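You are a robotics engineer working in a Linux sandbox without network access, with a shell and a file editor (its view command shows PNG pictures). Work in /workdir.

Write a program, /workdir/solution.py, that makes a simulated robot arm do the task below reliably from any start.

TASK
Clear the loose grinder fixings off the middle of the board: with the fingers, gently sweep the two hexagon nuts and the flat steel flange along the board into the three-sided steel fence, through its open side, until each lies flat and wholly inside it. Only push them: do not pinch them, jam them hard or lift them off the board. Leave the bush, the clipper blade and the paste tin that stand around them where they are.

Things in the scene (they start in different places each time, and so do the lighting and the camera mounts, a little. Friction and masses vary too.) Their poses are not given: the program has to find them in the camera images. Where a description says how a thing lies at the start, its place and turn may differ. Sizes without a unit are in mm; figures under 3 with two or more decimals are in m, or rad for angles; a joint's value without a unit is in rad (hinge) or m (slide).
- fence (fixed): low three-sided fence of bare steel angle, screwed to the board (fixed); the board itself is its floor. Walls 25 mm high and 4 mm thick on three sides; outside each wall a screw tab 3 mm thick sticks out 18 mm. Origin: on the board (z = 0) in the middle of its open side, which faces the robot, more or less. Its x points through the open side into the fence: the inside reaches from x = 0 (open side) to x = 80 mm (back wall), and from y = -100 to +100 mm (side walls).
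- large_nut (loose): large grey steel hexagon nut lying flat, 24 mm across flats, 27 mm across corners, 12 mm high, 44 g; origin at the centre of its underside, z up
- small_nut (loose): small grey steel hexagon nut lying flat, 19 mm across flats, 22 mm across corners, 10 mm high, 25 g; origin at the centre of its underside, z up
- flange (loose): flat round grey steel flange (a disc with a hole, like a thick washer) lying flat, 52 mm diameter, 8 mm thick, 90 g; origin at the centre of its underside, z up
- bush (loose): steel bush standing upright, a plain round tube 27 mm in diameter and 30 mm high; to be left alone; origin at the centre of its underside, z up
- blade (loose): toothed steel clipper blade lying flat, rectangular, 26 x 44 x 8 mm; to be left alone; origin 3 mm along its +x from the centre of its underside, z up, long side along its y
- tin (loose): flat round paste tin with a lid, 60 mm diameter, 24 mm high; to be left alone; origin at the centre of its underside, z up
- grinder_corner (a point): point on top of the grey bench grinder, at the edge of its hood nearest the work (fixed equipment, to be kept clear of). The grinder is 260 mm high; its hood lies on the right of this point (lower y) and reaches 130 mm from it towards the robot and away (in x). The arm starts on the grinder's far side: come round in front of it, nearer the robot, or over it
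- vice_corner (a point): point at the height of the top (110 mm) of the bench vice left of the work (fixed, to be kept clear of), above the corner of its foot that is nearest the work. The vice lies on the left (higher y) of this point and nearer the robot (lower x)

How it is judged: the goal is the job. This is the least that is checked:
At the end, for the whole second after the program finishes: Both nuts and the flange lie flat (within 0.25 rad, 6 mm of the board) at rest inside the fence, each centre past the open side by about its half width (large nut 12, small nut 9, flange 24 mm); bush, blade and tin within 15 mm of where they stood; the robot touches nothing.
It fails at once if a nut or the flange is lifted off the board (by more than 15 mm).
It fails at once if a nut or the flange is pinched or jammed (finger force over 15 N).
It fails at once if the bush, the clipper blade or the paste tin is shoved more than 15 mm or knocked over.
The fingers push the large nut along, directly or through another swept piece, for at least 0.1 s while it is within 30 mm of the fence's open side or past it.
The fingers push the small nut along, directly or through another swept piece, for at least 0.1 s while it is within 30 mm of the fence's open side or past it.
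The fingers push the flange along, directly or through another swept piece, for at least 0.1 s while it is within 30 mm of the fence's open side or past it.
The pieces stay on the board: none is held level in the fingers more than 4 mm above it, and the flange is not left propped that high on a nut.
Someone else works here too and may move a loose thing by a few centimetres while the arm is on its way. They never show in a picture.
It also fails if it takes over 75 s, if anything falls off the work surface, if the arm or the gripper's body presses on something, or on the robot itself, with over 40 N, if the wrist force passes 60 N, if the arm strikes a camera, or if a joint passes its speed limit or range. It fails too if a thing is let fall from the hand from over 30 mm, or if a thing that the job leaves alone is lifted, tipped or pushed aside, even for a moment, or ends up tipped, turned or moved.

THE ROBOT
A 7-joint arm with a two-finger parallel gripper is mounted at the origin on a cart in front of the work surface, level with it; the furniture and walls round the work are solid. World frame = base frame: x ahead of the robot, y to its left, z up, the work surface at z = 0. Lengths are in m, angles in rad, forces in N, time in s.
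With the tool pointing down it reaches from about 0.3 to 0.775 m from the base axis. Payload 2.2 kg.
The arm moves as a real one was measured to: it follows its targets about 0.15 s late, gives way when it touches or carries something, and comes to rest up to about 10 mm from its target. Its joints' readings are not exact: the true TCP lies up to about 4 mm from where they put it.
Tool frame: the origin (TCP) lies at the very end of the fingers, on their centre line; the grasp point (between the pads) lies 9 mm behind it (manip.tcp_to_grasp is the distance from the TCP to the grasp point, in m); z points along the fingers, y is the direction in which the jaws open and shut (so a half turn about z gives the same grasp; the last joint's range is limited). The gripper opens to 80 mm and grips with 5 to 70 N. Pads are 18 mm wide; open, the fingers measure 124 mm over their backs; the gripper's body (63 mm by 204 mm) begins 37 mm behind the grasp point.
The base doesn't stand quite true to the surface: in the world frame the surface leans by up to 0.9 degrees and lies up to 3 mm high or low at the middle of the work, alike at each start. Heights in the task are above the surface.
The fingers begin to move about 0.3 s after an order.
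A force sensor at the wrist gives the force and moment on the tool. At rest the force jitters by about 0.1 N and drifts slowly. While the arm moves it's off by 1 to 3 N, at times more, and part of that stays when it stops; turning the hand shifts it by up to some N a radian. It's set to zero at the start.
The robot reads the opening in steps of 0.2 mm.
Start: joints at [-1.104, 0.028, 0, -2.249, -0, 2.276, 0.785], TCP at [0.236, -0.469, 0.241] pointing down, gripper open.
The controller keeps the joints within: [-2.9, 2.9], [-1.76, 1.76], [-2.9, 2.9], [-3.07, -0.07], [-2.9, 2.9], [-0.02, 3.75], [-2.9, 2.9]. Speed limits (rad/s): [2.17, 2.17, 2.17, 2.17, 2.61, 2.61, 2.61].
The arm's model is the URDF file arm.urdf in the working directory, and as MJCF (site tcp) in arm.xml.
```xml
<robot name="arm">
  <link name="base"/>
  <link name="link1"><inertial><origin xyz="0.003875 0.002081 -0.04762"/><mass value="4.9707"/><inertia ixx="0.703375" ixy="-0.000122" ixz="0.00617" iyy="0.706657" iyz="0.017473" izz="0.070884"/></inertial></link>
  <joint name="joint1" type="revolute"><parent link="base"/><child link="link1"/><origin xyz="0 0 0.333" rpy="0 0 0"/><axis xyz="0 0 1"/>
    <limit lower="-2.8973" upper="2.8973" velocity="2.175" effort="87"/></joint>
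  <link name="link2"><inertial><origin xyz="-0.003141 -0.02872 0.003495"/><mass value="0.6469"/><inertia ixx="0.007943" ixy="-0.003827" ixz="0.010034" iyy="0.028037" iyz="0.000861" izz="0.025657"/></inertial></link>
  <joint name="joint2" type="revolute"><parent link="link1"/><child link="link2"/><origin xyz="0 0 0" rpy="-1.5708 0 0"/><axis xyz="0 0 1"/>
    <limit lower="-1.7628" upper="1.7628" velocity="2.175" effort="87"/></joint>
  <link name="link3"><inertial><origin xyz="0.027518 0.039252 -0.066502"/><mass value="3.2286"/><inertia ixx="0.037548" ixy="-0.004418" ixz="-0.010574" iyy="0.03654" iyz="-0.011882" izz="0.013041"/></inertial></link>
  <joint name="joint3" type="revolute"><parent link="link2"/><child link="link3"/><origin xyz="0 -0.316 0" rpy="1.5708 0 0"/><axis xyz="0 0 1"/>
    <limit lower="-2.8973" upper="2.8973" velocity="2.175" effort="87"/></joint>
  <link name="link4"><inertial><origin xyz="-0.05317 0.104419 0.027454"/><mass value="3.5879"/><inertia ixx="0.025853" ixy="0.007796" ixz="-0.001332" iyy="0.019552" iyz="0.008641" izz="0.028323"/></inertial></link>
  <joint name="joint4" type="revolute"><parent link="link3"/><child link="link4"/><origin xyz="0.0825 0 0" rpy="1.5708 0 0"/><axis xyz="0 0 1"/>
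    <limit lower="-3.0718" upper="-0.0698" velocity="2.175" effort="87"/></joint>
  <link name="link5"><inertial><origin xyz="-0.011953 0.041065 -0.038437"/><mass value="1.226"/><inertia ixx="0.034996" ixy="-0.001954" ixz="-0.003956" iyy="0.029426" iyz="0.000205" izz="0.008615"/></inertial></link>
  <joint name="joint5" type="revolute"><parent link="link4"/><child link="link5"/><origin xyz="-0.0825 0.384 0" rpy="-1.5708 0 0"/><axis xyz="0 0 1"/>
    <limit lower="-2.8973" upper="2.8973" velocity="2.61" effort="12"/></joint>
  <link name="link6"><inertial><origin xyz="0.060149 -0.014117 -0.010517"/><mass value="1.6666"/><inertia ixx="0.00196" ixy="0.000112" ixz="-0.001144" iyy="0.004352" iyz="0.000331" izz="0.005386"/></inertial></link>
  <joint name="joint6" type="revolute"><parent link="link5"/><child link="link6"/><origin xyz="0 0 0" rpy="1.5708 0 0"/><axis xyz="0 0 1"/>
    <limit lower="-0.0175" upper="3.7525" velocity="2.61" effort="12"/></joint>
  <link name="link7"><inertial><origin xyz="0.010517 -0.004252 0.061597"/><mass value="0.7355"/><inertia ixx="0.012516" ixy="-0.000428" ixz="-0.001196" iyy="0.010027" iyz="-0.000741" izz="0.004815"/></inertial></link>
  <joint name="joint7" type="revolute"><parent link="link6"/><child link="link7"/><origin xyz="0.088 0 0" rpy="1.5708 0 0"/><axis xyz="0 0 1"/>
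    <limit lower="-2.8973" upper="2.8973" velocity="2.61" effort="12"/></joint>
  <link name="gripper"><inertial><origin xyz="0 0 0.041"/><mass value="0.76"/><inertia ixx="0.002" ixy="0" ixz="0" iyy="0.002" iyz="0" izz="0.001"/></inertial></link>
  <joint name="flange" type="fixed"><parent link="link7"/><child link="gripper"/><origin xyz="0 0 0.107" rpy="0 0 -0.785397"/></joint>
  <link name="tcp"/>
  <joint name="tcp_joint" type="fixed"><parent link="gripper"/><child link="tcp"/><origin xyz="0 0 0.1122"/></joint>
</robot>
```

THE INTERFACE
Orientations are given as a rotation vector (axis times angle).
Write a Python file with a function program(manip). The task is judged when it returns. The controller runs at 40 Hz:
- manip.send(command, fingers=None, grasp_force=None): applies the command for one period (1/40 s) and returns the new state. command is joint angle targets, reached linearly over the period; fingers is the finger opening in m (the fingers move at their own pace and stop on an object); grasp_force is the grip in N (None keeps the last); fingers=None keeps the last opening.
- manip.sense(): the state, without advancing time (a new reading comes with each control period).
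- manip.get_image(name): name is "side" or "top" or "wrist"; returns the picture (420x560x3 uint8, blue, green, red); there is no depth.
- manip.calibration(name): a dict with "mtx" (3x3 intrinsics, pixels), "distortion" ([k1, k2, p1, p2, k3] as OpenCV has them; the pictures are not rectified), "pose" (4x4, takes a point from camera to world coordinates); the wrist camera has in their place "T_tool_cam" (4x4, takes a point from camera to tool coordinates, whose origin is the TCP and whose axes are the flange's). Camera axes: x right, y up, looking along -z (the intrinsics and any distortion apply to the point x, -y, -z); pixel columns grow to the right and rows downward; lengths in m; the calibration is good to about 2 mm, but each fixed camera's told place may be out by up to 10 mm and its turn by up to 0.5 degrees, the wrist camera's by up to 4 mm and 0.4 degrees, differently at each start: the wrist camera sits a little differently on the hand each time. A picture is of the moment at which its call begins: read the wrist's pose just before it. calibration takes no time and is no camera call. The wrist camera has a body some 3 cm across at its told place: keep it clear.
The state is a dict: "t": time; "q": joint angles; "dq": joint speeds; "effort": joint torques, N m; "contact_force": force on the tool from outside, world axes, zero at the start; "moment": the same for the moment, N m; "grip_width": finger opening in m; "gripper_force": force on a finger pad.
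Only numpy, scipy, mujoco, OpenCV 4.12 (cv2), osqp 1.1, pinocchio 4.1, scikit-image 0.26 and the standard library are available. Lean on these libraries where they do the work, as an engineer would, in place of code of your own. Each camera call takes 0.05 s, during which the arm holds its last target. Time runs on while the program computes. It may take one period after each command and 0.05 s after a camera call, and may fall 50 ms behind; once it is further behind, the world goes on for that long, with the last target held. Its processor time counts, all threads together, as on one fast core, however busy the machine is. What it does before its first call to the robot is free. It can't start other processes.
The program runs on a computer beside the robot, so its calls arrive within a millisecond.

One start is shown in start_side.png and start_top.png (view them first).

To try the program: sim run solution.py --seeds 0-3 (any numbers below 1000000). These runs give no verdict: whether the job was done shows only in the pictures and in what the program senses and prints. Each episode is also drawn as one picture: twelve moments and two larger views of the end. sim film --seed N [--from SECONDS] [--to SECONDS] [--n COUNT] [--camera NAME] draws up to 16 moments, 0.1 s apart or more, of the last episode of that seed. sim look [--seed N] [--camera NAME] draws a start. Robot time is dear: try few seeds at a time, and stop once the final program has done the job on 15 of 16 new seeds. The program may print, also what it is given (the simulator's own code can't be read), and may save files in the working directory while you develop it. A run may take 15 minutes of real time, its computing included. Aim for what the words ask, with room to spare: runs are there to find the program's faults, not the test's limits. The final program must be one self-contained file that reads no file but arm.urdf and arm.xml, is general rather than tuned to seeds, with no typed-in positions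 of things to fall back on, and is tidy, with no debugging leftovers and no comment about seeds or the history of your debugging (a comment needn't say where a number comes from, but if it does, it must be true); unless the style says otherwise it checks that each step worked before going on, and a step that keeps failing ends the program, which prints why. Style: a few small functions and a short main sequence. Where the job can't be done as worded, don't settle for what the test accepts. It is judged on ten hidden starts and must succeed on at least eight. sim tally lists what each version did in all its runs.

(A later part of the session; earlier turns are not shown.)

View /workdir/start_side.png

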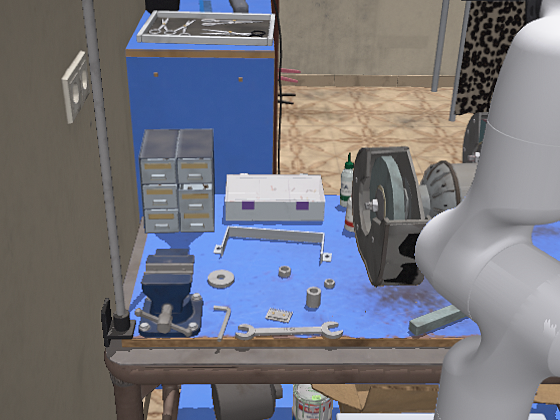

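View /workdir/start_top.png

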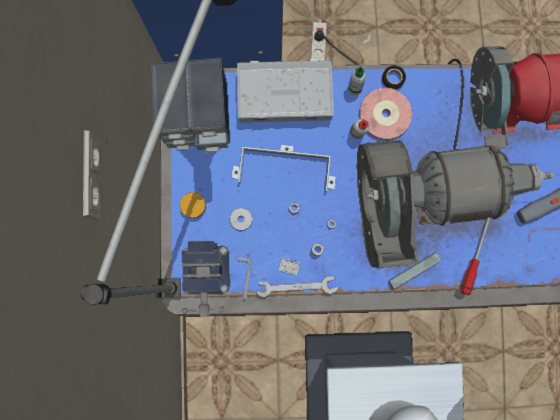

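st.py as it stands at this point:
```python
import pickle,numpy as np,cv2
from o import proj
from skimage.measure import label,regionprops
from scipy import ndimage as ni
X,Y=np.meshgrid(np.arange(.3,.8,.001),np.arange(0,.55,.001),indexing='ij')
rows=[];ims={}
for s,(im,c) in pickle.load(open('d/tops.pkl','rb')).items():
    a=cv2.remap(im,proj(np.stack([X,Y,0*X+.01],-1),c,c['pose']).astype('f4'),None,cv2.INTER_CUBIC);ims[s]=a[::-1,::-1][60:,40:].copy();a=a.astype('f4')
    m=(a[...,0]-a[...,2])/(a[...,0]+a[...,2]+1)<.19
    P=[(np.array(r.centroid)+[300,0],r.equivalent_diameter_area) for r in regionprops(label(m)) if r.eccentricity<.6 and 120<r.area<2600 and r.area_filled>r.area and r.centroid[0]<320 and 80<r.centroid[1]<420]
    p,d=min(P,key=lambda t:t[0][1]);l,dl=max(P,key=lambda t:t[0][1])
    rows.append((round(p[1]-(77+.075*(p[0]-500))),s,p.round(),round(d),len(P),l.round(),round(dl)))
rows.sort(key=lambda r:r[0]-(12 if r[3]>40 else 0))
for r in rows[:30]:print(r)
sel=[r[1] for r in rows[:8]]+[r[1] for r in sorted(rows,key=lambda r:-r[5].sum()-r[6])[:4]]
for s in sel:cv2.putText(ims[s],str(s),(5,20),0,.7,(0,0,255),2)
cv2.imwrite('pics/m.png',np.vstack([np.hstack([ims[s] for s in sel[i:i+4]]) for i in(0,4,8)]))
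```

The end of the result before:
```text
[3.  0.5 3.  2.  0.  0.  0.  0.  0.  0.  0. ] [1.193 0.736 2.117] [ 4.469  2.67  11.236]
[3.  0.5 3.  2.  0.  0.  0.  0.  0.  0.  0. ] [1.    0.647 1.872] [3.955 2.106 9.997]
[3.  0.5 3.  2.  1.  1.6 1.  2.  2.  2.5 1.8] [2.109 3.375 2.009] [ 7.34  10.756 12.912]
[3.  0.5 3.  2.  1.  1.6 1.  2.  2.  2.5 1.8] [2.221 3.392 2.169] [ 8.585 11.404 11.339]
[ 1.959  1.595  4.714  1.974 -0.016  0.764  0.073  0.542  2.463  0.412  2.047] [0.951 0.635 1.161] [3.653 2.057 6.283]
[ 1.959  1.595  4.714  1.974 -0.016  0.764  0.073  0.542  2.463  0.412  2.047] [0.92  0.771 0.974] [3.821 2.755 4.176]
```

```bash
cd /workdir; sed -n '1,/^Q=np.array/p' tune.py > tune2.py; cat >> tune2.py <<'E'
import mujoco,p1
N=Plant(x0,Q[0]);KI=[];DD=[];MM=[]
for q in Q:
    fk(q);mujoco.mj_forward(p1.M,p1.D);J=np.zeros((6,7));mujoco.mj_jacSite(p1.M,p1.D,J[:3],J[3:],0)
    KI.append(np.linalg.inv(np.diag(N.Kq)+J.T*N.Kx@J));DD.append(np.diag(N.M.dof_damping)+J.T*N.Dx@J)
def run(p,x):
    P=Plant(x,Q[0]);q=Q[0];s=np.zeros(7);I=np.zeros(7);E=[];Z=np.r_[Q[:1],Q,[Q[-1]]*5];EQ=[]
    for k in range(len(Q)):
        e=Z[k]-q;I+=p[0]*e*.025;v=(Z[k+3]-Z[k+2])*40;s=np.clip(s+v/40/(p[2]*1e-3),-1,1)
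        ev=(Z[k+1]-Z[k])*40-P.D.qvel
        q=P.send(Z[k+3]+KI[k]@(DD[k]@v+p[3]*s*N.M.dof_frictionloss)+I+p[1]*e+p[4]*ev);E.append(fk(q)[0]-PP[k]);EQ.append(q-Q[k])
    return np.array(E)*1e3,np.array(EQ)*1e2
rng=np.random.default_rng(0);X=[x0,x0+rng.normal(0,.15,33),x0+rng.normal(0,.2,33)]
for p in([3,.5,1,1,0],[3,1,1,.9,0],[3,1,.3,.9,0],[4,1.5,.5,.8,.05],[5,1.2,.5,.9,.05],[5,2,.5,.9,.1]):
    for x in X:
        E,F=run(p,x);E=E[w==1];print(p,E.std(0),abs(E).max(0))
E
OMP_NUM_THREADS=1 python tune2.py
```

```text
[3, 0.5, 1, 1, 0] [0.955 0.56  1.573] [3.32  1.949 6.551]
[3, 0.5, 1, 1, 0] [1.071 0.57  1.786] [2.854 2.074 6.62 ]
[3, 0.5, 1, 1, 0] [0.987 0.612 1.741] [3.85  2.274 9.39 ]
[3, 1, 1, 0.9, 0] [0.727 0.442 1.294] [2.77  1.725 6.263]
[3, 1, 1, 0.9, 0] [0.786 0.501 1.3  ] [2.847 1.787 4.953]
[3, 1, 1, 0.9, 0] [0.863 0.51  1.575] [3.189 2.004 9.499]
[3, 1, 0.3, 0.9, 0] [0.674 0.394 1.24 ] [2.727 1.686 6.101]
[3, 1, 0.3, 0.9, 0] [0.698 0.421 1.161] [2.687 1.736 4.507]
[3, 1, 0.3, 0.9, 0] [0.849 0.522 1.557] [3.11  1.78  9.516]
[4, 1.5, 0.5, 0.8, 0.05] [0.354 0.221 0.811] [1.184 0.889 5.542]
[4, 1.5, 0.5, 0.8, 0.05] [0.39  0.215 0.682] [1.487 0.665 3.967]
[4, 1.5, 0.5, 0.8, 0.05] [0.585 0.374 1.289] [2.418 1.615 8.352]
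[5, 1.2, 0.5, 0.9, 0.05] [0.451 0.255 0.906] [1.404 0.926 5.137]
[5, 1.2, 0.5, 0.9, 0.05] [0.474 0.26  0.872] [1.637 1.049 3.818]
[5, 1.2, 0.5, 0.9, 0.05] [0.628 0.396 1.278] [2.659 1.585 8.035]
[5, 2, 0.5, 0.9, 0.1] [0.267 0.173 0.614] [1.126 0.56  4.342]
[5, 2, 0.5, 0.9, 0.1] [0.495 0.278 0.677] [1.652 0.769 2.835]
[5, 2, 0.5, 0.9, 0.1] [0.418 0.261 0.97 ] [1.906 1.189 6.458]
```

```bash
cd /workdir; cat > solution.py <<'E'
"""Sweep two nuts and a flange into the fence, one look and one planned stroke at a time.

A hand pose is (x, y, z, yaw, lean) of the "toe", the middle of the fingertips' edge on the
camera's side. A piece normally rides against that edge, in the notch between the part-open
fingers. Where they cannot get behind it, the pad of one wide-open finger first pushes it clear.
"""
from collections import namedtuple

import cv2
import mujoco
import numpy as np
from scipy import ndimage, optimize, stats
from scipy.spatial.transform import Rotation
from skimage.feature import peak_local_max

Shape = namedtuple("Shape", "radius corner height notch pad_slant")
Scene = namedtuple("Scene", "fence hood tall clutter tin rings blobs")
Stroke = namedtuple("Stroke", "name cost gap poses")

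SHAPES = {
    "large nut": Shape(0.0126, 0.0137, 0.012, 0.017, 0.25),
    "small nut": Shape(0.0100, 0.0110, 0.010, 0.013, 0.25),
    "flange": Shape(0.0260, 0.0260, 0.008, 0.038, 0.05),
    "bush": Shape(0.0135, 0.0135, 0.030, None, None),
}
PIECES = ("large nut", "small nut", "flange")
WALLS = np.array([[0, -0.102], [0.082, -0.102], [0.082, 0.102], [0, 0.102]])
WALL_HEIGHT = 0.025
SLOTS = (-0.045, 0.008, 0.060)            # preferred places across the fence, right to left
HOOD_UNDERSIDE = 0.05                     # height of the edge of the grinder's hood seen from above
LAYER_HEIGHTS = np.float32([0.012, WALL_HEIGHT, SHAPES["bush"].height, 0.20])

TOE = np.array([0.007, 0, 0])             # in the tool frame
SKIM = 0.003                              # height of the toe over the board while it pushes
HOVER = 0.05
OPEN = 0.078
MARGIN = 0.004                            # least clearance that a stroke may have
TIME_LIMIT, STROKE_TIME = 75.0, 13.0

CELL = 0.002                              # the maps cover the arm's reach
GRID = np.moveaxis(np.mgrid[0.2:0.84:CELL, -0.6:0.6:CELL], 0, -1).astype(np.float32)

# The arm's response to its targets, fitted to a recorded motion.
JOINT_STIFFNESS = np.diag([15, 48, 26, 22, 31, 28, 7])
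JOINT_DAMPING = np.diag([3.0, 7.2, 3.4, 4.3, 3.0, 3.6, 0.95])
JOINT_FRICTION = np.array([0.33, 1.5, 0.35, 0.4, 0.85, 0.75, 0.22])
TOOL_STIFFNESS, TOOL_DAMPING = np.repeat([480, 7], 3), np.repeat([33, 1.1], 3)
DT = 1 / 40


class Failure(Exception):
    """A step did not work; the text says why."""


# ---------------------------------------------------------------- geometry

def unit(angle):
    return np.stack([np.cos(angle), np.sin(angle)], -1)


def to_world(frame, points):
    """Points of a planar frame (x, y, angle) in the world."""
    return frame[:2] + np.asarray(points) @ unit(frame[2] + np.array([0, np.pi / 2]))


def to_frame(frame, points):
    return (points - frame[:2]) @ unit(frame[2] + np.array([0, np.pi / 2])).T


def to_cells(points):
    """Map column and row of world points."""
    return ((points - GRID[0, 0]) / CELL)[..., ::-1].astype(np.float32)


def sample(image, where, outside):
    """Interpolate an image at an n x m array of (column, row)."""
    return cv2.remap(image, np.ascontiguousarray(where, np.float32), None, cv2.INTER_LINEAR,
                     borderValue=(outside,) * 4)


def disc(centre, radius):
    return np.hypot(GRID[..., 0] - centre[0], GRID[..., 1] - centre[1]) < radius


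def morph(mask, operation, cells):
    return cv2.morphologyEx(mask.astype(np.uint8), operation, np.ones((cells, cells))) > 0


def hand_axes(yaw, lean):
    """Tool orientation: fingers down, camera towards yaw, hand leaning to the camera's side."""
    c, s, cl, sl = np.cos(yaw), np.sin(yaw), np.cos(lean), np.sin(lean)
    rows = [c * cl, s, -c * sl, s * cl, -c, -s * sl, -sl, 0 * c, -cl]
    return np.stack(rows, -1).reshape(np.shape(yaw) + (3, 3))


# ---------------------------------------------------------------- the arm

class Arm:
    """Follows hand poses closely, making up for the arm's lag and friction."""

    def __init__(self, manip):
        self.manip = manip
        self.model = mujoco.MjModel.from_xml_path("arm.xml")
        self.data = mujoco.MjData(self.model)
        self.mount = np.array(manip.calibration("wrist")["T_tool_cam"])
        self.q = np.array(manip.sense()["q"])
        self.trim, self.sliding, self.gap = np.zeros(7), np.zeros(7), OPEN
        tool = self.tool()
        self.pose = np.r_[self.toe(), np.arctan2(tool[1, 0], tool[0, 0]), 0]

    def kinematics(self, q):
        self.data.qpos[:] = q
        mujoco.mj_fwdPosition(self.model, self.data)
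        tool, jac = np.eye(4), np.zeros((6, 7))
        tool[:3, :3], tool[:3, 3] = self.data.site_xmat[0].reshape(3, 3), self.data.site_xpos[0]
        mujoco.mj_jacSite(self.model, self.data, jac[:3], jac[3:], 0)
        return tool, jac

    def tool(self):
        return self.kinematics(self.manip.sense()["q"])[0]

    def toe(self):
        return self.tool()[:3] @ np.r_[TOE, 1]

    def solve(self, pose, q):
        """Joint angles near q for a hand pose, drawing the elbow towards upright."""
        axes = hand_axes(*pose[3:])
        q = q - 0.02 * q[2] * np.eye(7)[2]
        for _ in range(2):
            tool, jac = self.kinematics(q)
            turn = Rotation.from_matrix(axes @ tool[:3, :3].T).as_rotvec()
            error = np.r_[pose[:3] - axes @ TOE - tool[:3, 3], turn]
            q = q + jac.T @ np.linalg.solve(jac @ jac.T + 1e-5 * np.eye(6), error)
        low, high = self.model.jnt_range.T
        return np.clip(q, low + 0.08, high - 0.08)

    def step(self, window):
        """One control period; window holds the wanted joint angles from now on."""
        state, speed = self.manip.sense(), np.diff(window, axis=0) / DT
        jac = self.kinematics(window[0])[1]
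        error = window[0] - state["q"]
        self.trim = np.clip(self.trim + 5 * DT * error, -0.05, 0.05)
        self.sliding = np.clip(self.sliding + speed[2] * DT / 0.0005, -1, 1)
        torque = np.zeros(7)
        mujoco.mj_mulM(self.model, self.data, torque, (speed[3] - speed[2]) / DT)
        torque += (JOINT_DAMPING + jac.T * TOOL_DAMPING @ jac) @ speed[2]
        torque += JOINT_FRICTION * self.sliding
        lead = np.linalg.solve(JOINT_STIFFNESS + jac.T * TOOL_STIFFNESS @ jac, torque)
        command = window[3] + lead + self.trim + 1.5 * error + 0.07 * (speed[0] - state["dq"])
        self.q = window[1]
        return self.manip.send(np.clip(command, *self.model.jnt_range.T), self.gap, 8)

    def move(self, poses, speed=0.4, turn_rate=1.5, ramp=0.45, settle=0.0, force_limit=20):
        """Go smoothly through the poses; stop and return False if the force changes by the limit."""
        poses = np.vstack([self.pose, poses])
        legs = np.linalg.norm(np.diff(poses, axis=0) / ([speed] * 3 + [turn_rate] * 2), axis=1)
        times = np.r_[0, np.cumsum(legs + 1e-9)]
        ticks = np.arange(-ramp / 2, times[-1] + ramp / 2 + settle + DT, DT)
        path = np.column_stack([np.interp(ticks, times, column) for column in poses.T])
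        blend = np.hanning(int(ramp / DT) | 1) ** 0.5
        path = ndimage.convolve1d(path, blend / blend.sum(), axis=0, mode="nearest")
        window = [self.q] * 5
        rest = np.array(self.manip.sense()["contact_force"])
        for i in range(len(path) + 3):
            window = window[1:] + [self.solve(path[min(i, len(path) - 1)], window[-1])]
            state = self.step(np.array(window))
            self.pose = path[max(i - 3, 0)]
            if np.linalg.norm(state["contact_force"] - rest) > force_limit:
                return False
        return True

    def travel(self, poses, **options):
        if not self.move(poses, **options):
            raise Failure("the hand met something on its way")


# ---------------------------------------------------------------- seeing

class View:
    """A picture reduced to how unlike the blue board each pixel is: board 0, grey steel 1."""

    def __init__(self, image, calibration, pose):
        self.mtx, self.k1 = np.array(calibration["mtx"]), calibration["distortion"][0]
        self.pose = np.array(pose)
        blue, _, red = cv2.split(image.astype(np.float32))
        blueness = (blue - red) / (blue + red + 1)
        self.steel = 1 - blueness / np.median(blueness[blueness > 0.12])

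    def project(self, points, z):
        axes = self.pose[:3, :3] * [1, -1, -1]
        local = (points - self.pose[:2, 3]) @ axes[:2] + np.multiply.outer(z - self.pose[2, 3], axes[2])
        flat = np.clip(local[..., :2] / np.maximum(local[..., 2:], 1e-3), -1, 1)
        flat *= 1 + self.k1 * (flat[..., :1] ** 2 + flat[..., 1:] ** 2)
        return flat * np.diag(self.mtx)[:2] + self.mtx[:2, 2]

    def at(self, points, z):
        """The value at world points; what is out of the picture does not count as board."""
        return sample(self.steel, self.project(points, z), 1)


def top_view(manip, shift=(0, 0)):
    calibration = manip.calibration("top")
    view = View(manip.get_image("top"), calibration, calibration["pose"])
    view.pose[:2, 3] += shift
    return view


def wrist_view(arm):
    pose = arm.tool() @ arm.mount
    return View(arm.manip.get_image("wrist"), arm.manip.calibration("wrist"), pose)


def fit_fence(view, guess):
    """Refine the fence's pose: steel along the walls, bare board just inside them."""
    outlines = (WALLS, WALLS * [0.78, 0.82])
    lines = np.array([np.linspace(o[:-1], o[1:], 30).reshape(-1, 2) for o in outlines])
    steel = np.clip(view.at(GRID, WALL_HEIGHT / 2), 0, 1)
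    steel = cv2.GaussianBlur(steel, (0, 0), 1.5)

    def misfit(fence):
        wall, inside = sample(steel, to_cells(to_world(fence, lines)), 0).mean(1)
        return 0.5 * inside - wall

    shifts = np.mgrid[-0.03:0.031:0.005, -0.03:0.031:0.005, 0:1].reshape(3, -1).T
    start = min(guess + shifts, key=misfit)
    simplex = np.vstack([start, start + np.diag([0.003, 0.003, 0.03])])
    fit = optimize.minimize(misfit, start, method="Nelder-Mead", options={"initial_simplex": simplex})
    if fit.fun > -0.3:
        raise Failure("the fence was not found")
    return fit.x


def find_fence(view):
    """Search the whole map for the fence, its open side roughly towards the robot."""
    steel = np.clip(view.at(GRID, WALL_HEIGHT / 2), 0, 1)
    matches = []
    for angle in np.arange(-0.45, 0.46, 0.05):
        template = np.zeros((141, 141), np.float32)
        corners = to_world(np.array([0, 0, angle]), WALLS)[:, ::-1] / CELL + 70
        cv2.polylines(template, [np.int32(corners.round())], False, 1, 2)
        response = cv2.filter2D(steel, -1, template - 1.5 * cv2.blur(template, (15, 15)))
        matches.append((response.max(), *GRID.reshape(-1, 2)[response.argmax()], angle))
    return fit_fence(view, np.array(max(matches)[1:]))


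def find_equipment(top, fence):
    """The grinder's hood (a frame at the near end of its face) and a map of other bulky things."""
    solid = morph(top.at(GRID, HOOD_UNDERSIDE) > 0.6, cv2.MORPH_OPEN, 31)
    row, column = np.int32(to_cells(fence[:2]))[::-1]
    right = solid[:, column::-1]
    edge = GRID[0, column, 1] - CELL * (right.argmax(1) - 0.5)
    on_hood = ndimage.label(right.any(1) & (np.abs(np.gradient(edge)) < 3 * CELL))[0]
    rows = np.flatnonzero(on_hood == on_hood[row - 20])
    if not 0.18 < len(rows) * CELL < 0.36:
        raise Failure("the grinder's hood was not found")
    middle = rows[len(rows) // 4:-len(rows) // 4]
    slope, offset = stats.theilslopes(edge[middle], GRID[middle, 0, 0], method="joint")[:2]
    near = GRID[rows[0], 0, 0]
    hood = np.array([near, offset + slope * near, np.arctan(slope)])

    covered = top.at(GRID, 0.02) > 0.3
    bulky = morph(morph(covered, cv2.MORPH_CLOSE, 3), cv2.MORPH_OPEN, 35)
    bulky = morph(bulky, cv2.MORPH_DILATE, 15) & covered
    return hood, bulky & (GRID[..., 0] > near) & (to_frame(hood, GRID)[..., 1] > 0.03)


def fit_ring(view, shape, centre):
    """Fit an upright cylinder's outline; returns its centre and a misfit from 0 (exact) to 1."""
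    rays = unit(np.linspace(0, 2 * np.pi, 48, endpoint=False))
    steps = np.linspace(-0.009, 0.009, 73)
    for tolerance in (0.009, 0.005, 0.003, 0.002):
        far_side = rays @ (centre - view.pose[:2, 3]) + shape.radius > 0
        points = centre + rays[:, None] * (shape.radius + steps)[:, None]
        steel = view.at(points, shape.height * far_side[:, None]) > 0.7
        edges = np.where(steel[:, :-1] & ~steel[:, 1:], steps[1:], 1.0)
        error = edges[np.arange(len(rays)), np.abs(edges).argmin(1)]
        good = np.abs(error) <= tolerance
        if good.mean() < 0.3:
            return centre, 1.0
        shift = np.linalg.lstsq(rays[good], error[good], rcond=None)[0]
        centre = centre + shift
    return centre, np.minimum(np.abs(error - rays @ shift) / 0.003, 1).mean()


def find_blobs(clutter):
    """Centre and radius of each compact thing that has mostly bare board round it."""
    holes = ndimage.label(~clutter)[0]
    filled = clutter | (np.bincount(holes.ravel())[holes] * CELL ** 2 < 0.0004)
    depth = cv2.distanceTransform(filled.astype(np.uint8), cv2.DIST_L2, cv2.DIST_MASK_PRECISE) * CELL
    rays = unit(np.linspace(0, 2 * np.pi, 24))[None]
    blobs = []
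    for peak in map(tuple, peak_local_max(cv2.blur(depth, (3, 3)), 4, 0.006)):
        around = sample(np.float32(filled), to_cells(GRID[peak] + (depth[peak] + 0.008) * rays), 1)
        if depth[peak] < 0.036 and around.mean() < 0.55:
            blobs.append((GRID[peak].astype(float), depth[peak]))
    return blobs


def read_scene(view, fence, hood, tall):
    """Find the loose things in a wrist picture of the whole work area."""
    steel = view.at(GRID, 0.006)
    blobs = find_blobs(steel > 0.6)
    fits = [[fit_ring(view, shape, centre) for centre, _ in blobs] for shape in SHAPES.values()]
    misfit = np.array([[value for _, value in row] for row in fits])
    rings = {list(SHAPES)[i]: fits[i][j][0]
             for i, j in zip(*optimize.linear_sum_assignment(misfit)) if misfit[i, j] < 0.6}
    if len(rings) < len(SHAPES):
        raise Failure("could not see the " + " or the ".join(n for n in SHAPES if n not in rings))
    clutter = morph(steel > 0.75, cv2.MORPH_OPEN, 3)
    tin = morph(view.at(GRID, 0.024) > 2, cv2.MORPH_OPEN, 5)
    return Scene(fence, hood, tall, clutter, tin, rings, blobs)


def something_moved(scene, view):
    """Whether bare board now shows where a loose thing was."""
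    covered = np.float32(morph(view.at(GRID, 0.006) > 0.5, cv2.MORPH_DILATE, 5))
    rays = unit(np.linspace(0, 2 * np.pi, 24))
    spots = np.array([centre + 0.75 * radius * rays for centre, radius in scene.blobs])
    return sample(covered, to_cells(spots), 1).mean(1).min() < 0.65


def is_inside(scene, name):
    x, y = to_frame(scene.fence, scene.rings[name])
    return SHAPES[name].corner + 0.005 < x < 0.08 and abs(y) < 0.1


# ---------------------------------------------------------------- planning

def obstacle_map(scene, name):
    """Signed distance to all but the named piece, one channel for each of LAYER_HEIGHTS."""
    discs = {n: disc(scene.rings[n], SHAPES[n].corner) for n in SHAPES if n != name}
    low = scene.clutter & ~disc(scene.rings[name], SHAPES[name].corner + 0.005)
    x, y = np.moveaxis(to_frame(scene.fence, GRID), -1, 0)
    walls = (x > 0) & (x < 0.084) & (np.abs(y) < 0.104) & ((x > 0.08) | (np.abs(y) > 0.1))
    layers = (np.any([low, *discs.values()], 0), walls | scene.tin, discs["bush"], scene.tall)

    def depth(mask):
        return cv2.distanceTransform(mask.astype(np.uint8), cv2.DIST_L2, 5)

    return np.dstack([depth(~mask) - depth(mask) - 0.5 for mask in layers]) * np.float32(CELL)


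def hand_points(gap):
    """The hand's outline from the toe, in tool axes: x, y, z, padding sideways and downwards."""
    fingers = [(x, side * (gap / 2 + y), z, 0.005, 0) for side in (-1, 1) for x in (-0.005, 0.005)
               for y, z in ((0.004, 0), (0.011, 0), (0.014, -0.02))]
    front = [(0.0315, y, -0.046, 0.008, 0) for y in np.linspace(-0.096, 0.096, 11)]
    back = [(-0.0315, y, -0.046, 0, 0) for y in np.linspace(-0.102, 0.102, 7)]
    top = [(x, y, -0.112, 0, 0) for x in (-0.0315, 0.0315) for y in (-0.102, 0.102)]
    camera, wrist = (0.079, -0.0165, -0.092, 0.022, 0.02), (0, 0, -0.13, 0.048, 0)
    return np.float32(np.array(fingers + front + back + top + [camera, wrist]) - np.r_[TOE, 0, 0])


def clearance(scene, obstacles, shape, outline, centres, poses):
    """Least distance from the hand and its piece to anything else, at each pose of each stroke."""
    flat = np.float32(poses.reshape(-1, 5))
    axes = hand_axes(flat[:, 3], flat[:, 4])
    x, y, z = (axes[:, i] @ outline[:, :3].T + flat[:, i, None] for i in range(3))
    cells = cv2.merge([(y - GRID[0, 0, 1]) / CELL, (x - GRID[0, 0, 0]) / CELL])
    cos, sin = np.float32(unit(scene.hood[2]))
    x, y = x - float(scene.hood[0]), y - float(scene.hood[1])
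    least = np.maximum(np.maximum(y * cos - x * sin, -x * cos - y * sin) - outline[:, 3], HOOD_UNDERSIDE - 0.01 - z)
    for beside, height in zip(cv2.split(sample(obstacles, cells, 1)), LAYER_HEIGHTS):
        least = np.minimum(least, np.maximum(beside - outline[:, 3], z - outline[:, 4] - height))
    piece = sample(obstacles, to_cells(centres), 0).min(-1) - shape.corner
    piece += np.maximum(MARGIN + 0.002 - piece[:, :1], 0)      # it may start close to something
    return np.minimum(least.min(1).reshape(piece.shape), piece)


def stroke_paths(scene, name, side, direct, params, count):
    """Piece centres along Bezier curves and the hand poses that push it; the first is the landing.

    side is 0 to push with the notch, +1 or -1 with a pad. A direct stroke ends at a place in the
    fence; any other ends a given length and turn on from the curve's control point.
    """
    shape, start = SHAPES[name], scene.rings[name]
    yaw0, reach, slant0, slant1, lean0, lean1, room, end_a, end_b = params[:, :, None]
    heading0 = yaw0 + side * np.pi / 2 + slant0
    control = start + reach[..., None] * unit(heading0)
    if direct:
        end = to_world(scene.fence, np.stack([end_a, end_b], -1))
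    else:
        end = control + end_a[..., None] * unit(heading0 + end_b)
    s = np.r_[0, np.linspace(0, 1, count)]
    u = s[:, None]
    centres = (1 - u) ** 2 * start + 2 * u * (1 - u) * control + u ** 2 * end
    tangent = (1 - u) * (control - start) + u * (end - control)
    turned = np.angle((tangent @ [1, 1j]) * np.exp(-1j * heading0))
    yaw = yaw0 + turned - (slant1 - slant0) * s
    lean = lean0 + (lean1 - lean0) * s
    radius = np.full(yaw.shape, shape.radius)
    radius[:, :1] = shape.corner + room
    if side:
        ahead, left = np.full(yaw.shape, -0.004), side * (radius - OPEN / 2)
    else:
        ahead = np.sqrt(radius ** 2 - shape.notch ** 2 / 4) + (shape.height - SKIM) * np.tan(lean) + 0.001
        left = 0 * ahead
    toe = centres - ahead[..., None] * unit(yaw) - left[..., None] * unit(yaw + np.pi / 2)
    return centres, np.dstack([toe, np.full(yaw.shape, SKIM), yaw, lean])


def plan_stroke(scene, name, side, direct):
    """The best stroke of one kind: into the fence if direct, else towards the room before it."""
    shape = SHAPES[name]
    gap, slant = (OPEN, shape.pad_slant) if side else (shape.notch, 0.4)
    obstacles, outline = obstacle_map(scene, name), hand_points(gap)
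    across = sorted(PIECES, key=lambda n: to_frame(scene.fence, scene.rings[n])[1])
    slot = to_world(scene.fence, [0.043, SLOTS[across.index(name)]])

    def awkwardness(points):
        aside = to_frame(scene.hood, points)[..., 1] - to_frame(scene.hood, slot)[1]
        return np.abs(aside) + 0.7 * np.maximum(to_frame(scene.fence, points)[..., 0] + 0.05 + shape.corner, 0)

    def cost(params):
        centres, poses = stroke_paths(scene, name, side, direct, params, 15)
        room = clearance(scene, obstacles, shape, outline, centres, poses)
        last_joint = np.pi / 4 + np.arctan2(poses[..., 1], poses[..., 0]) - poses[..., 3]
        miss = np.linalg.norm(centres[:, -1] - slot, axis=1) if direct else 3 * awkwardness(centres[:, -1])
        return (8 * miss
                + 600 * np.maximum(MARGIN + 0.001 - room.min(1), 0)
                + 60 * np.maximum(0.016 - room, 0).mean(1) + 30 * np.maximum(0.012 - room.min(1), 0)
                + 20 * np.maximum(np.abs(last_joint).max(1) - 2.75, 0)
                + 2 * np.linalg.norm(np.diff(centres, axis=1), axis=2).sum(1)
                + 0.6 * (np.diff(poses[..., 3], axis=1) ** 2).sum(1)
                + 0.7 * (params[2:6] ** 2).sum(0) - 40 * params[6])

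    bounds = [(0.8, 2.3) if side else (-1.6, 2.6 if direct else 4.1), (0.01, 0.12 if direct else 0.05),
              (-slant, slant), (-slant, slant), (0, 0.52), (0, 0.52), (0.004, 0.011)]
    bounds += [(0.038, 0.07 - shape.corner), (-0.08, 0.08)] if direct else [(0.01, 0.05), (-1.0, 1.0)]
    best = optimize.differential_evolution(cost, bounds, popsize=10, maxiter=50, recombination=0.9, polish=False,
                                           vectorized=True, updating="deferred", seed=0)
    centres, poses = stroke_paths(scene, name, side, direct, best.x[:, None], 60)
    if clearance(scene, obstacles, shape, outline, centres, poses).min() < MARGIN:
        return None
    if not direct and awkwardness(centres[0, -1]) > awkwardness(centres[0, 0]) - 0.005:
        return None
    return Stroke(name, best.fun, gap, poses[0])


def choose_stroke(scene, names):
    """Sweep in the most central piece that can be; failing that, move one to a better place."""
    names = sorted(names, key=lambda n: abs(to_frame(scene.fence, scene.rings[n])[1]))
    for direct, sides in ((True, (0,)), (False, (0,)), (False, (1, -1))):
        for name in names:
            strokes = [s for side in sides if (s := plan_stroke(scene, name, side, direct))]
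            if strokes:
                return min(strokes, key=lambda s: s.cost)
    raise Failure("there is no room to push the " + " or the ".join(names))


# ---------------------------------------------------------------- acting

def raised(pose, distance):
    """The pose drawn back along the fingers."""
    return pose - distance * np.r_[hand_axes(*pose[3:])[:, 2], 0, 0]


def turning_place(pose, hood):
    """A pose above this one, far enough from the grinder for the hand to turn."""
    along, aside = to_frame(hood, pose[:2])
    return np.r_[to_world(hood, [along, max(aside, 0.15)]), 0.15, pose[3:]]


def touch_board(arm, pose):
    """Lower the fingers slowly through a pose until they touch; returns the toe's height there."""
    arm.move([raised(pose, 0.014)], speed=0.12, ramp=0.3, settle=0.1, force_limit=8)
    if arm.move([raised(pose, -0.012)], speed=0.014, ramp=0.15, force_limit=2.5):
        raise Failure("the fingers did not find the board")
    return arm.toe()[2]


def correct_mount(arm):
    """Shift the wrist camera's told place so that the shut fingertips appear where they are."""
    view, toe = wrist_view(arm), arm.toe()
    told = view.project(toe[:2], toe[2])
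    parts = ndimage.label(cv2.medianBlur(view.steel, 5) > 0.7)[0]
    fingers = parts == parts[-10, int(told[0])]
    row = np.argmax(fingers.sum(1) > 60)
    seen = np.array([np.flatnonzero(fingers[row + 3]).mean(), row - 0.5])
    depth = (view.pose[:3, 3] - toe) @ view.pose[:3, 2]
    shift = (told - seen) / np.diag(view.mtx)[:2] * [depth, -depth]
    if np.linalg.norm(shift) > 0.008:
        raise Failure("the wrist camera did not see the fingertips")
    arm.mount[:3, 3] += arm.mount[:3, :2] @ shift


def visit_fence(arm, fence):
    """Come over the grinder to the empty fence; feel the board and check the camera there."""
    arm.gap = 0.0
    spot = np.r_[to_world(fence, [0.038, 0.04]), 0, 0, 0]
    over_grinder = np.r_[arm.pose[:2], 0.36, arm.pose[3:]]
    arm.travel([over_grinder, raised(spot, 0.36), raised(spot, HOVER)], speed=0.55, ramp=0.55)
    height = touch_board(arm, spot)
    arm.travel([raised(spot, height + 0.006)], ramp=0.25)
    correct_mount(arm)
    arm.travel([raised(spot, HOVER)], ramp=0.3)
    return height


def overview(arm, fence, hood):
    """Photograph the work area from straight above."""
    arm.gap = OPEN
    pose = np.r_[fence[:2] - [0.115, 0], 0.345, 0, -0.37]
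    arm.travel([turning_place(arm.pose, hood), pose], settle=0.15)
    return wrist_view(arm)


def sweep(arm, scene, stroke, board, top_shift):
    """Carry out a stroke; returns what stopped it, or None. The hand ends clear of the board."""
    poses = stroke.poses + [0, 0, board - SKIM, 0, 0]
    hover = raised(poses[0], HOVER)
    arm.gap = stroke.gap
    arm.travel([turning_place(hover, scene.hood), hover], settle=0.1)
    view = wrist_view(arm)
    centre, misfit = fit_ring(view, SHAPES[stroke.name], scene.rings[stroke.name])
    shift = centre - scene.rings[stroke.name]
    if misfit > 0.7 or np.linalg.norm(shift) > 0.008:
        return "it is not where it was"
    if something_moved(scene, view) or something_moved(scene, top_view(arm.manip, top_shift)):
        return "something has been moved"
    poses[:, :2] += shift

    rise = touch_board(arm, poses[0]) - board
    if rise > 0.005:
        arm.travel([raised(arm.pose, HOVER)])
        return "the fingers came down on something"
    to_fence = np.linalg.norm(poses[:, :2] - to_world(scene.fence, [0.038, 0]), axis=1)
    poses[:, 2] += SKIM + rise * np.minimum(to_fence / to_fence[0], 1)
    arm.travel(poses[:1], ramp=0.2, settle=0.05)
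    pushed = arm.move(poses, speed=0.06, turn_rate=0.8, ramp=0.3, force_limit=8)
    arm.gap = min(stroke.gap + 0.003, OPEN)
    back = to_frame(poses[1, [0, 1, 3]], poses[0, :2])
    released = np.r_[to_world(arm.pose[[0, 1, 3]], 0.006 * back / np.linalg.norm(back)), arm.pose[2:]]
    arm.travel([released], speed=0.05, ramp=0.2)
    arm.travel([raised(released, HOVER)], ramp=0.3)
    return None if pushed else "the push met too much resistance"


def clear_board(arm):
    top = top_view(arm.manip)
    rough = find_fence(top)
    hood, _ = find_equipment(top, rough)
    board = visit_fence(arm, rough)
    view = overview(arm, rough, hood)
    fence = fit_fence(view, rough)
    top_shift = fence[:2] - rough[:2]
    top.pose[:2, 3] += top_shift
    hood, tall = find_equipment(top, fence)
    while True:
        scene = read_scene(view, fence, hood, tall)
        outside = [name for name in PIECES if not is_inside(scene, name)]
        if not outside:
            return
        stroke = choose_stroke(scene, outside)
        if arm.manip.sense()["t"] > TIME_LIMIT - STROKE_TIME:
            raise Failure("time ran out before sweeping in the " + " and the ".join(outside))
        trouble = sweep(arm, scene, stroke, board, top_shift)
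        if trouble:
            print(f"Looking again for the {stroke.name}: {trouble}.")
        view = overview(arm, rough, hood)


def program(manip):
    cv2.setNumThreads(1)
    try:
        clear_board(Arm(manip))
        print("Both nuts and the flange lie inside the fence.")
    except Failure as failure:
        print(f"Stopped: {failure}.")
E
cat > off.py <<'E'
import pickle,sys,time,numpy as np,cv2
import solution as S
from multiprocessing import Pool
cv2.setNumThreads(1);np.set_printoptions(precision=3,suppress=True,linewidth=200)
T=pickle.load(open('d/tops.pkl','rb'))
last={};sp=S.stroke_paths
def sp2(sc,n,side,d,p,c):
    r=sp(sc,n,side,d,p,c)
    if c==60:last[r[1][0].tobytes()]=(r[0][0],side,d)
    return r
S.stroke_paths=sp2
def one(s):
    im,c=T[s];v=S.View(im,c,c['pose']);o=f'{s} '
    try:
        t=time.process_time();f=S.find_fence(v);h,tall=S.find_equipment(v,f);o+=f'{f} {h} ';sc=S.read_scene(v,f,h,tall);o+='%.1fs'%(time.process_time()-t)
        sc=sc._replace(clutter=sc.clutter&(S.to_frame(h,S.GRID)[...,1]>0)|(S.to_frame(h,S.GRID)[...,1]<-.016))
        for k in range(7):
            out=[n for n in S.PIECES if not S.is_inside(sc,n)]
            if not out:break
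            t=time.process_time();st=S.choose_stroke(sc,out);cen,side,d=last[st.poses.tobytes()]
            o+=f' | {st.name[0]}{"" if d else "*%d"%side} {time.process_time()-t:.1f}s'
            if not d:o+=' d%.0f>%.0f'%tuple(S.to_frame(h,cen[[0,-1]])[:,1]*1e3)
            sc=sc._replace(clutter=sc.clutter&~S.disc(cen[0],S.SHAPES[st.name].corner+.005));sc.rings[st.name]=cen[-1]
    except S.Failure as e:o+=' FAIL '+str(e)
    return o
if __name__=='__main__':
    with Pool(4) as p:
        for o in p.imap(one,[int(a) for a in sys.argv[1:]] or T):print(o)
E
OMP_NUM_THREADS=1 OPENBLAS_NUM_THREADS=1 python off.py
```

```text
100 [0.566 0.248 0.173] [0.392 0.064 0.087] 0.3s | f 0.1s | l 0.1s FAIL there is no room to push the small nut
101 [ 0.609  0.244 -0.077] [0.392 0.07  0.05 ] 0.3s | f 0.1s | s 0.1s | l 0.2s
102 [0.561 0.204 0.069] [0.388 0.068 0.069] 0.3s | f 0.2s | l 0.2s FAIL there is no room to push the small nut
103 [0.579 0.264 0.13 ] [0.392 0.066 0.071] 0.3s | f 0.1s | s 0.2s | l*1 0.5s d30>46 | l*0 0.3s d46>74 | l*-1 0.5s d74>136 | l 0.1s
104 [ 0.589  0.242 -0.041] [0.39  0.069 0.077] 0.3s | f 0.1s | l 0.1s FAIL there is no room to push the small nut
105 [ 0.593  0.241 -0.035] [0.392 0.069 0.068] 0.3s | s 0.1s | f 0.1s | l 0.1s
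106 [0.561 0.253 0.171] [0.392 0.067 0.08 ] 0.3s | l 0.1s | s 0.1s | f 0.1s
107 [ 0.61   0.234 -0.   ] [0.39  0.069 0.053] 0.3s | l 0.1s | f 0.1s FAIL there is no room to push the small nut
108 [ 0.562  0.207 -0.089] [0.392 0.069 0.073] 0.3s | f 0.1s | l 0.1s FAIL there is no room to push the small nut
109 [0.584 0.205 0.037] [0.392 0.069 0.055] 0.3s | l 0.1s | f 0.1s FAIL there is no room to push the small nut
110 [ 0.607  0.24  -0.089] [0.39  0.069 0.064] 0.3s | l 0.2s | s 0.1s | f 0.1s
111 [0.571 0.26  0.097] [0.388 0.069 0.062] 0.2s | f 0.1s | s 0.1s | l 0.1s
112 [ 0.616  0.232 -0.148] [0.39  0.071 0.057] 0.3s | s 0.1s | l 0.1s | f 0.1s
113 [ 0.625  0.227 -0.014] [0.39  0.068 0.059] 0.3s | f 0.1s | l*0 0.3s d48>97 FAIL there is no room to push the large nut or the small nut
114 [0.575 0.202 0.04 ] [0.39  0.068 0.068] 0.3s | l 0.1s | f*1 0.6s d25>27 FAIL there is no room to push the flange or the small nut
115 [ 0.601  0.22  -0.176] [0.392 0.068 0.071] 0.2s | l 0.1s FAIL there is no room to push the small nut or the flange
116  FAIL the grinder's hood was not found
117 [0.599 0.236 0.011] [0.388 0.069 0.062] 0.2s | l 0.1s | f*-1 0.8s d36>73 | f 0.1s FAIL there is no room to push the small nut
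118 [ 0.572  0.278 -0.   ] [0.39  0.068 0.065] 0.3s | f 0.1s | l 0.1s | s 0.1s
119 [0.574 0.29  0.093] [0.39  0.067 0.071] 0.3s | l 0.1s | f 0.1s FAIL there is no room to push the small nut
120 [0.613 0.236 0.032] [0.39  0.068 0.062] 0.3s | f 0.1s | l 0.2s FAIL there is no room to push the small nut
121 [0.585 0.213 0.035] [0.392 0.068 0.067] 0.2s | l 0.1s | f 0.1s FAIL there is no room to push the small nut
122 [0.598 0.223 0.112] [0.392 0.067 0.065] 0.3s | f 0.1s | l 0.1s FAIL there is no room to push the small nut
123 [ 0.597  0.23  -0.122] [0.392 0.067 0.071] 0.3s | f 0.1s | s 0.1s | l*1 0.6s d31>43 | l*0 0.3s d43>95 | l 0.2s
124 [0.617 0.235 0.058] [0.388 0.068 0.059] 0.2s | l 0.1s | f 0.2s FAIL there is no room to push the small nut
125 [ 0.553  0.25  -0.142] [0.39  0.059 0.082] 0.3s | l 0.2s | f 0.1s FAIL there is no room to push the small nut
126 [ 0.606  0.219 -0.134] [0.388 0.068 0.058] 0.3s | s 0.1s | l 0.1s | f 0.1s
127 [ 0.57   0.243 -0.062] [0.39  0.069 0.067] 0.3s | f 0.1s | l 0.2s FAIL there is no room to push the small nut
128 [ 0.595  0.212 -0.154] [0.39  0.066 0.068] 0.3s | f 0.1s | l 0.1s FAIL there is no room to push the small nut
129 [0.612 0.215 0.1  ] [0.39  0.067 0.077] 0.3s | s 0.1s | l 0.1s | f*1 0.6s d38>41 FAIL there is no room to push the flange
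130 [0.567 0.212 0.095] [0.39  0.068 0.051] 0.3s | f 0.1s | l 0.2s FAIL there is no room to push the small nut
131 [ 0.574  0.214 -0.143] [0.39  0.069 0.047] 0.3s | s 0.2s | f 0.1s | l 0.2s
132 [0.583 0.287 0.125] [0.388 0.068 0.071] 0.3s | l 0.1s | f 0.2s FAIL there is no room to push the small nut
133 [0.575 0.23  0.037] [0.39  0.067 0.062] 0.3s | l 0.1s | f 0.1s FAIL there is no room to push the small nut
134 [ 0.61   0.223 -0.067] [0.39  0.068 0.059] 0.3s | f 0.2s | l 0.2s | s*0 0.3s d37>92 | s 0.1s
135 [ 0.596  0.244 -0.095] [0.39  0.067 0.081] 0.3s | s 0.1s | f 0.1s | l 0.1s
136 [0.583 0.263 0.123] [0.39  0.069 0.055] 0.3s | f 0.1s | l 0.1s FAIL there is no room to push the small nut
137 [ 0.553  0.21  -0.007] [0.392 0.068 0.071] 0.3s | s 0.1s | l 0.1s | f*0 0.3s d67>87 FAIL there is no room to push the flange
138 [0.588 0.224 0.129] [0.392 0.075 0.   ] 0.3s | f 0.1s | l 0.1s FAIL there is no room to push the small nut
139 [0.589 0.23  0.164] [0.39  0.069 0.068] 0.2s | l 0.1s | f 0.1s FAIL there is no room to push the small nut
140 [0.615 0.218 0.048] [0.386 0.071 0.053] 0.2s | l 0.1s | f*-1 0.7s d34>63 | f 0.1s FAIL there is no room to push the small nut
141 [0.605 0.217 0.017] [0.39  0.069 0.064] 0.3s | l 0.1s | s 0.1s | f*0 0.3s d255>191 FAIL there is no room to push the flange
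142 [0.601 0.213 0.101] [0.392 0.068 0.069] 0.3s | f 0.1s | l 0.1s FAIL there is no room to push the small nut
143 [0.612 0.227 0.077] [0.388 0.069 0.064] 0.2s | l 0.1s | f 0.1s FAIL there is no room to push the small nut
144 [ 0.548  0.251 -0.071] [0.388 0.068 0.058] 0.2s | f 0.1s | l 0.1s FAIL there is no room to push the small nut
145 [0.581 0.222 0.135] [0.392 0.067 0.071] 0.2s | l 0.1s | f 0.1s FAIL there is no room to push the small nut
146 [0.582 0.246 0.144] [0.392 0.069 0.054] 0.3s | l 0.1s | f 0.1s FAIL there is no room to push the small nut
147 [0.603 0.219 0.101] [0.39  0.069 0.064] 0.3s | s 0.1s | l 0.1s | f*0 0.3s d50>93 FAIL there is no room to push the flange
148 [ 0.605  0.218 -0.037] [0.392 0.068 0.069] 0.3s | f 0.2s | l 0.2s FAIL there is no room to push the small nut
149 [ 0.552  0.208 -0.   ] [0.388 0.07  0.067] 0.3s | f 0.1s | l 0.1s FAIL there is no room to push the small nut
150 [0.582 0.24  0.067] [0.39  0.069 0.053] 0.3s | f 0.1s | l 0.2s FAIL there is no room to push the small nut
151 [ 0.592  0.234 -0.   ] [0.39  0.067 0.074] 0.3s | l 0.1s | f 0.1s FAIL there is no room to push the small nut
152 [0.609 0.209 0.013] [0.388 0.069 0.061] 0.3s | s 0.2s | f 0.2s | l*0 0.3s d254>184 FAIL there is no room to push the large nut
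153 [ 0.59   0.22  -0.041] [0.39  0.067 0.065] 0.3s | l 0.2s | f 0.2s FAIL there is no room to push the small nut
154 [0.565 0.201 0.147] [0.396 0.067 0.093] 0.3s | l 0.1s | s 0.1s | f*0 0.3s d187>180 FAIL there is no room to push the flange
155 [ 0.618  0.226 -0.095] [0.388 0.066 0.07 ] 0.2s | l 0.1s | f 0.1s FAIL there is no room to push the small nut
156 [ 0.6    0.209 -0.083] [0.39  0.066 0.078] 0.2s | f 0.1s | s 0.1s | l*0 0.2s d52>75 FAIL there is no room to push the large nut
157 [ 0.584  0.224 -0.056] [0.39  0.069 0.052] 0.2s | l 0.1s | f 0.1s FAIL there is no room to push the small nut
158 [0.603 0.221 0.089] [0.39  0.068 0.059] 0.2s | l*0 0.5s d209>152 | f*1 1.1s d36>42 | f*-1 1.4s d42>71 | f 0.3s FAIL there is no room to push the large nut or the small nut
159 [0.566 0.225 0.18 ] [0.392 0.065 0.077] 0.2s | s 0.1s | f 0.1s | l 0.1s
160 [0.563 0.268 0.051] [0.396 0.057 0.143] 0.2s | f 0.1s | l 0.1s FAIL there is no room to push the small nut
161 [0.598 0.214 0.033] [0.388 0.068 0.06 ] 0.3s | f 0.1s | l 0.2s FAIL there is no room to push the small nut
162 [ 0.611  0.22  -0.175] [0.39  0.068 0.059] 0.3s | f 0.2s | l 0.3s | s*1 0.6s d95>85 FAIL there is no room to push the small nut
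163 [ 0.619  0.234 -0.093] [0.398 0.073 0.055] 0.3s | l 0.2s | f*1 0.9s d34>47 | f 0.2s FAIL there is no room to push the small nut
164 [ 0.552  0.256 -0.12 ] [0.38  0.087 0.   ] 0.3s | f 0.1s | l 0.1s FAIL there is no room to push the small nut
165 [0.614 0.218 0.133] [0.392 0.068 0.067] 0.3s | l 0.1s | f 0.1s FAIL there is no room to push the small nut
166 [0.585 0.218 0.161] [0.39  0.065 0.083] 0.3s | s 0.1s | l 0.1s | f*0 0.3s d286>200 | f 0.1s
167 [0.616 0.226 0.109] [0.39  0.071 0.045] 0.3s | f 0.1s | l 0.1s FAIL there is no room to push the small nut
168 [0.58  0.244 0.041] [0.39  0.069 0.061] 0.2s | l 0.1s | f 0.1s FAIL there is no room to push the small nut
169 [ 0.568  0.257 -0.107] [0.39 0.07 0.05] 0.2s | f 0.1s | s 0.1s | l*1 0.5s d23>49 | l 0.1s
170 [ 0.584  0.207 -0.109] [0.39  0.069 0.064] 0.3s | l 0.1s | f 0.1s FAIL there is no room to push the small nut
171 [0.571 0.198 0.121] [0.434 0.068 0.042]  FAIL could not see the bush
172 [ 0.566  0.218 -0.   ] [0.394 0.068 0.071] 0.3s | f 0.1s | l 0.1s FAIL there is no room to push the small nut
173  FAIL the grinder's hood was not found
174 [ 0.599  0.238 -0.137] [0.394 0.067 0.08 ] 0.2s | f 0.2s | l 0.2s FAIL there is no room to push the small nut
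175 [ 0.614  0.202 -0.139] [0.394 0.07  0.068] 0.3s | l 0.2s | f 0.2s | s*0 0.3s d35>64 FAIL there is no room to push the small nut
176 [0.558 0.263 0.118] [0.388 0.067 0.077] 0.3s | f 0.1s | s 0.1s | l 0.2s
177 [0.551 0.278 0.118] [0.39  0.065 0.079] 0.3s | f 0.1s | l 0.2s | s 0.1s
178 [ 0.558  0.203 -0.078] [0.392 0.068 0.067] 0.3s | s 0.2s | f 0.1s | l*0 0.3s d289>222 | l 0.2s
179 [0.617 0.221 0.09 ] [0.392 0.068 0.067] 0.3s | f 0.2s | s*0 0.6s d300>241 | s 0.2s | l*-1 0.6s d20>63 | l*0 0.2s d63>94 FAIL there is no room to push the large nut
```

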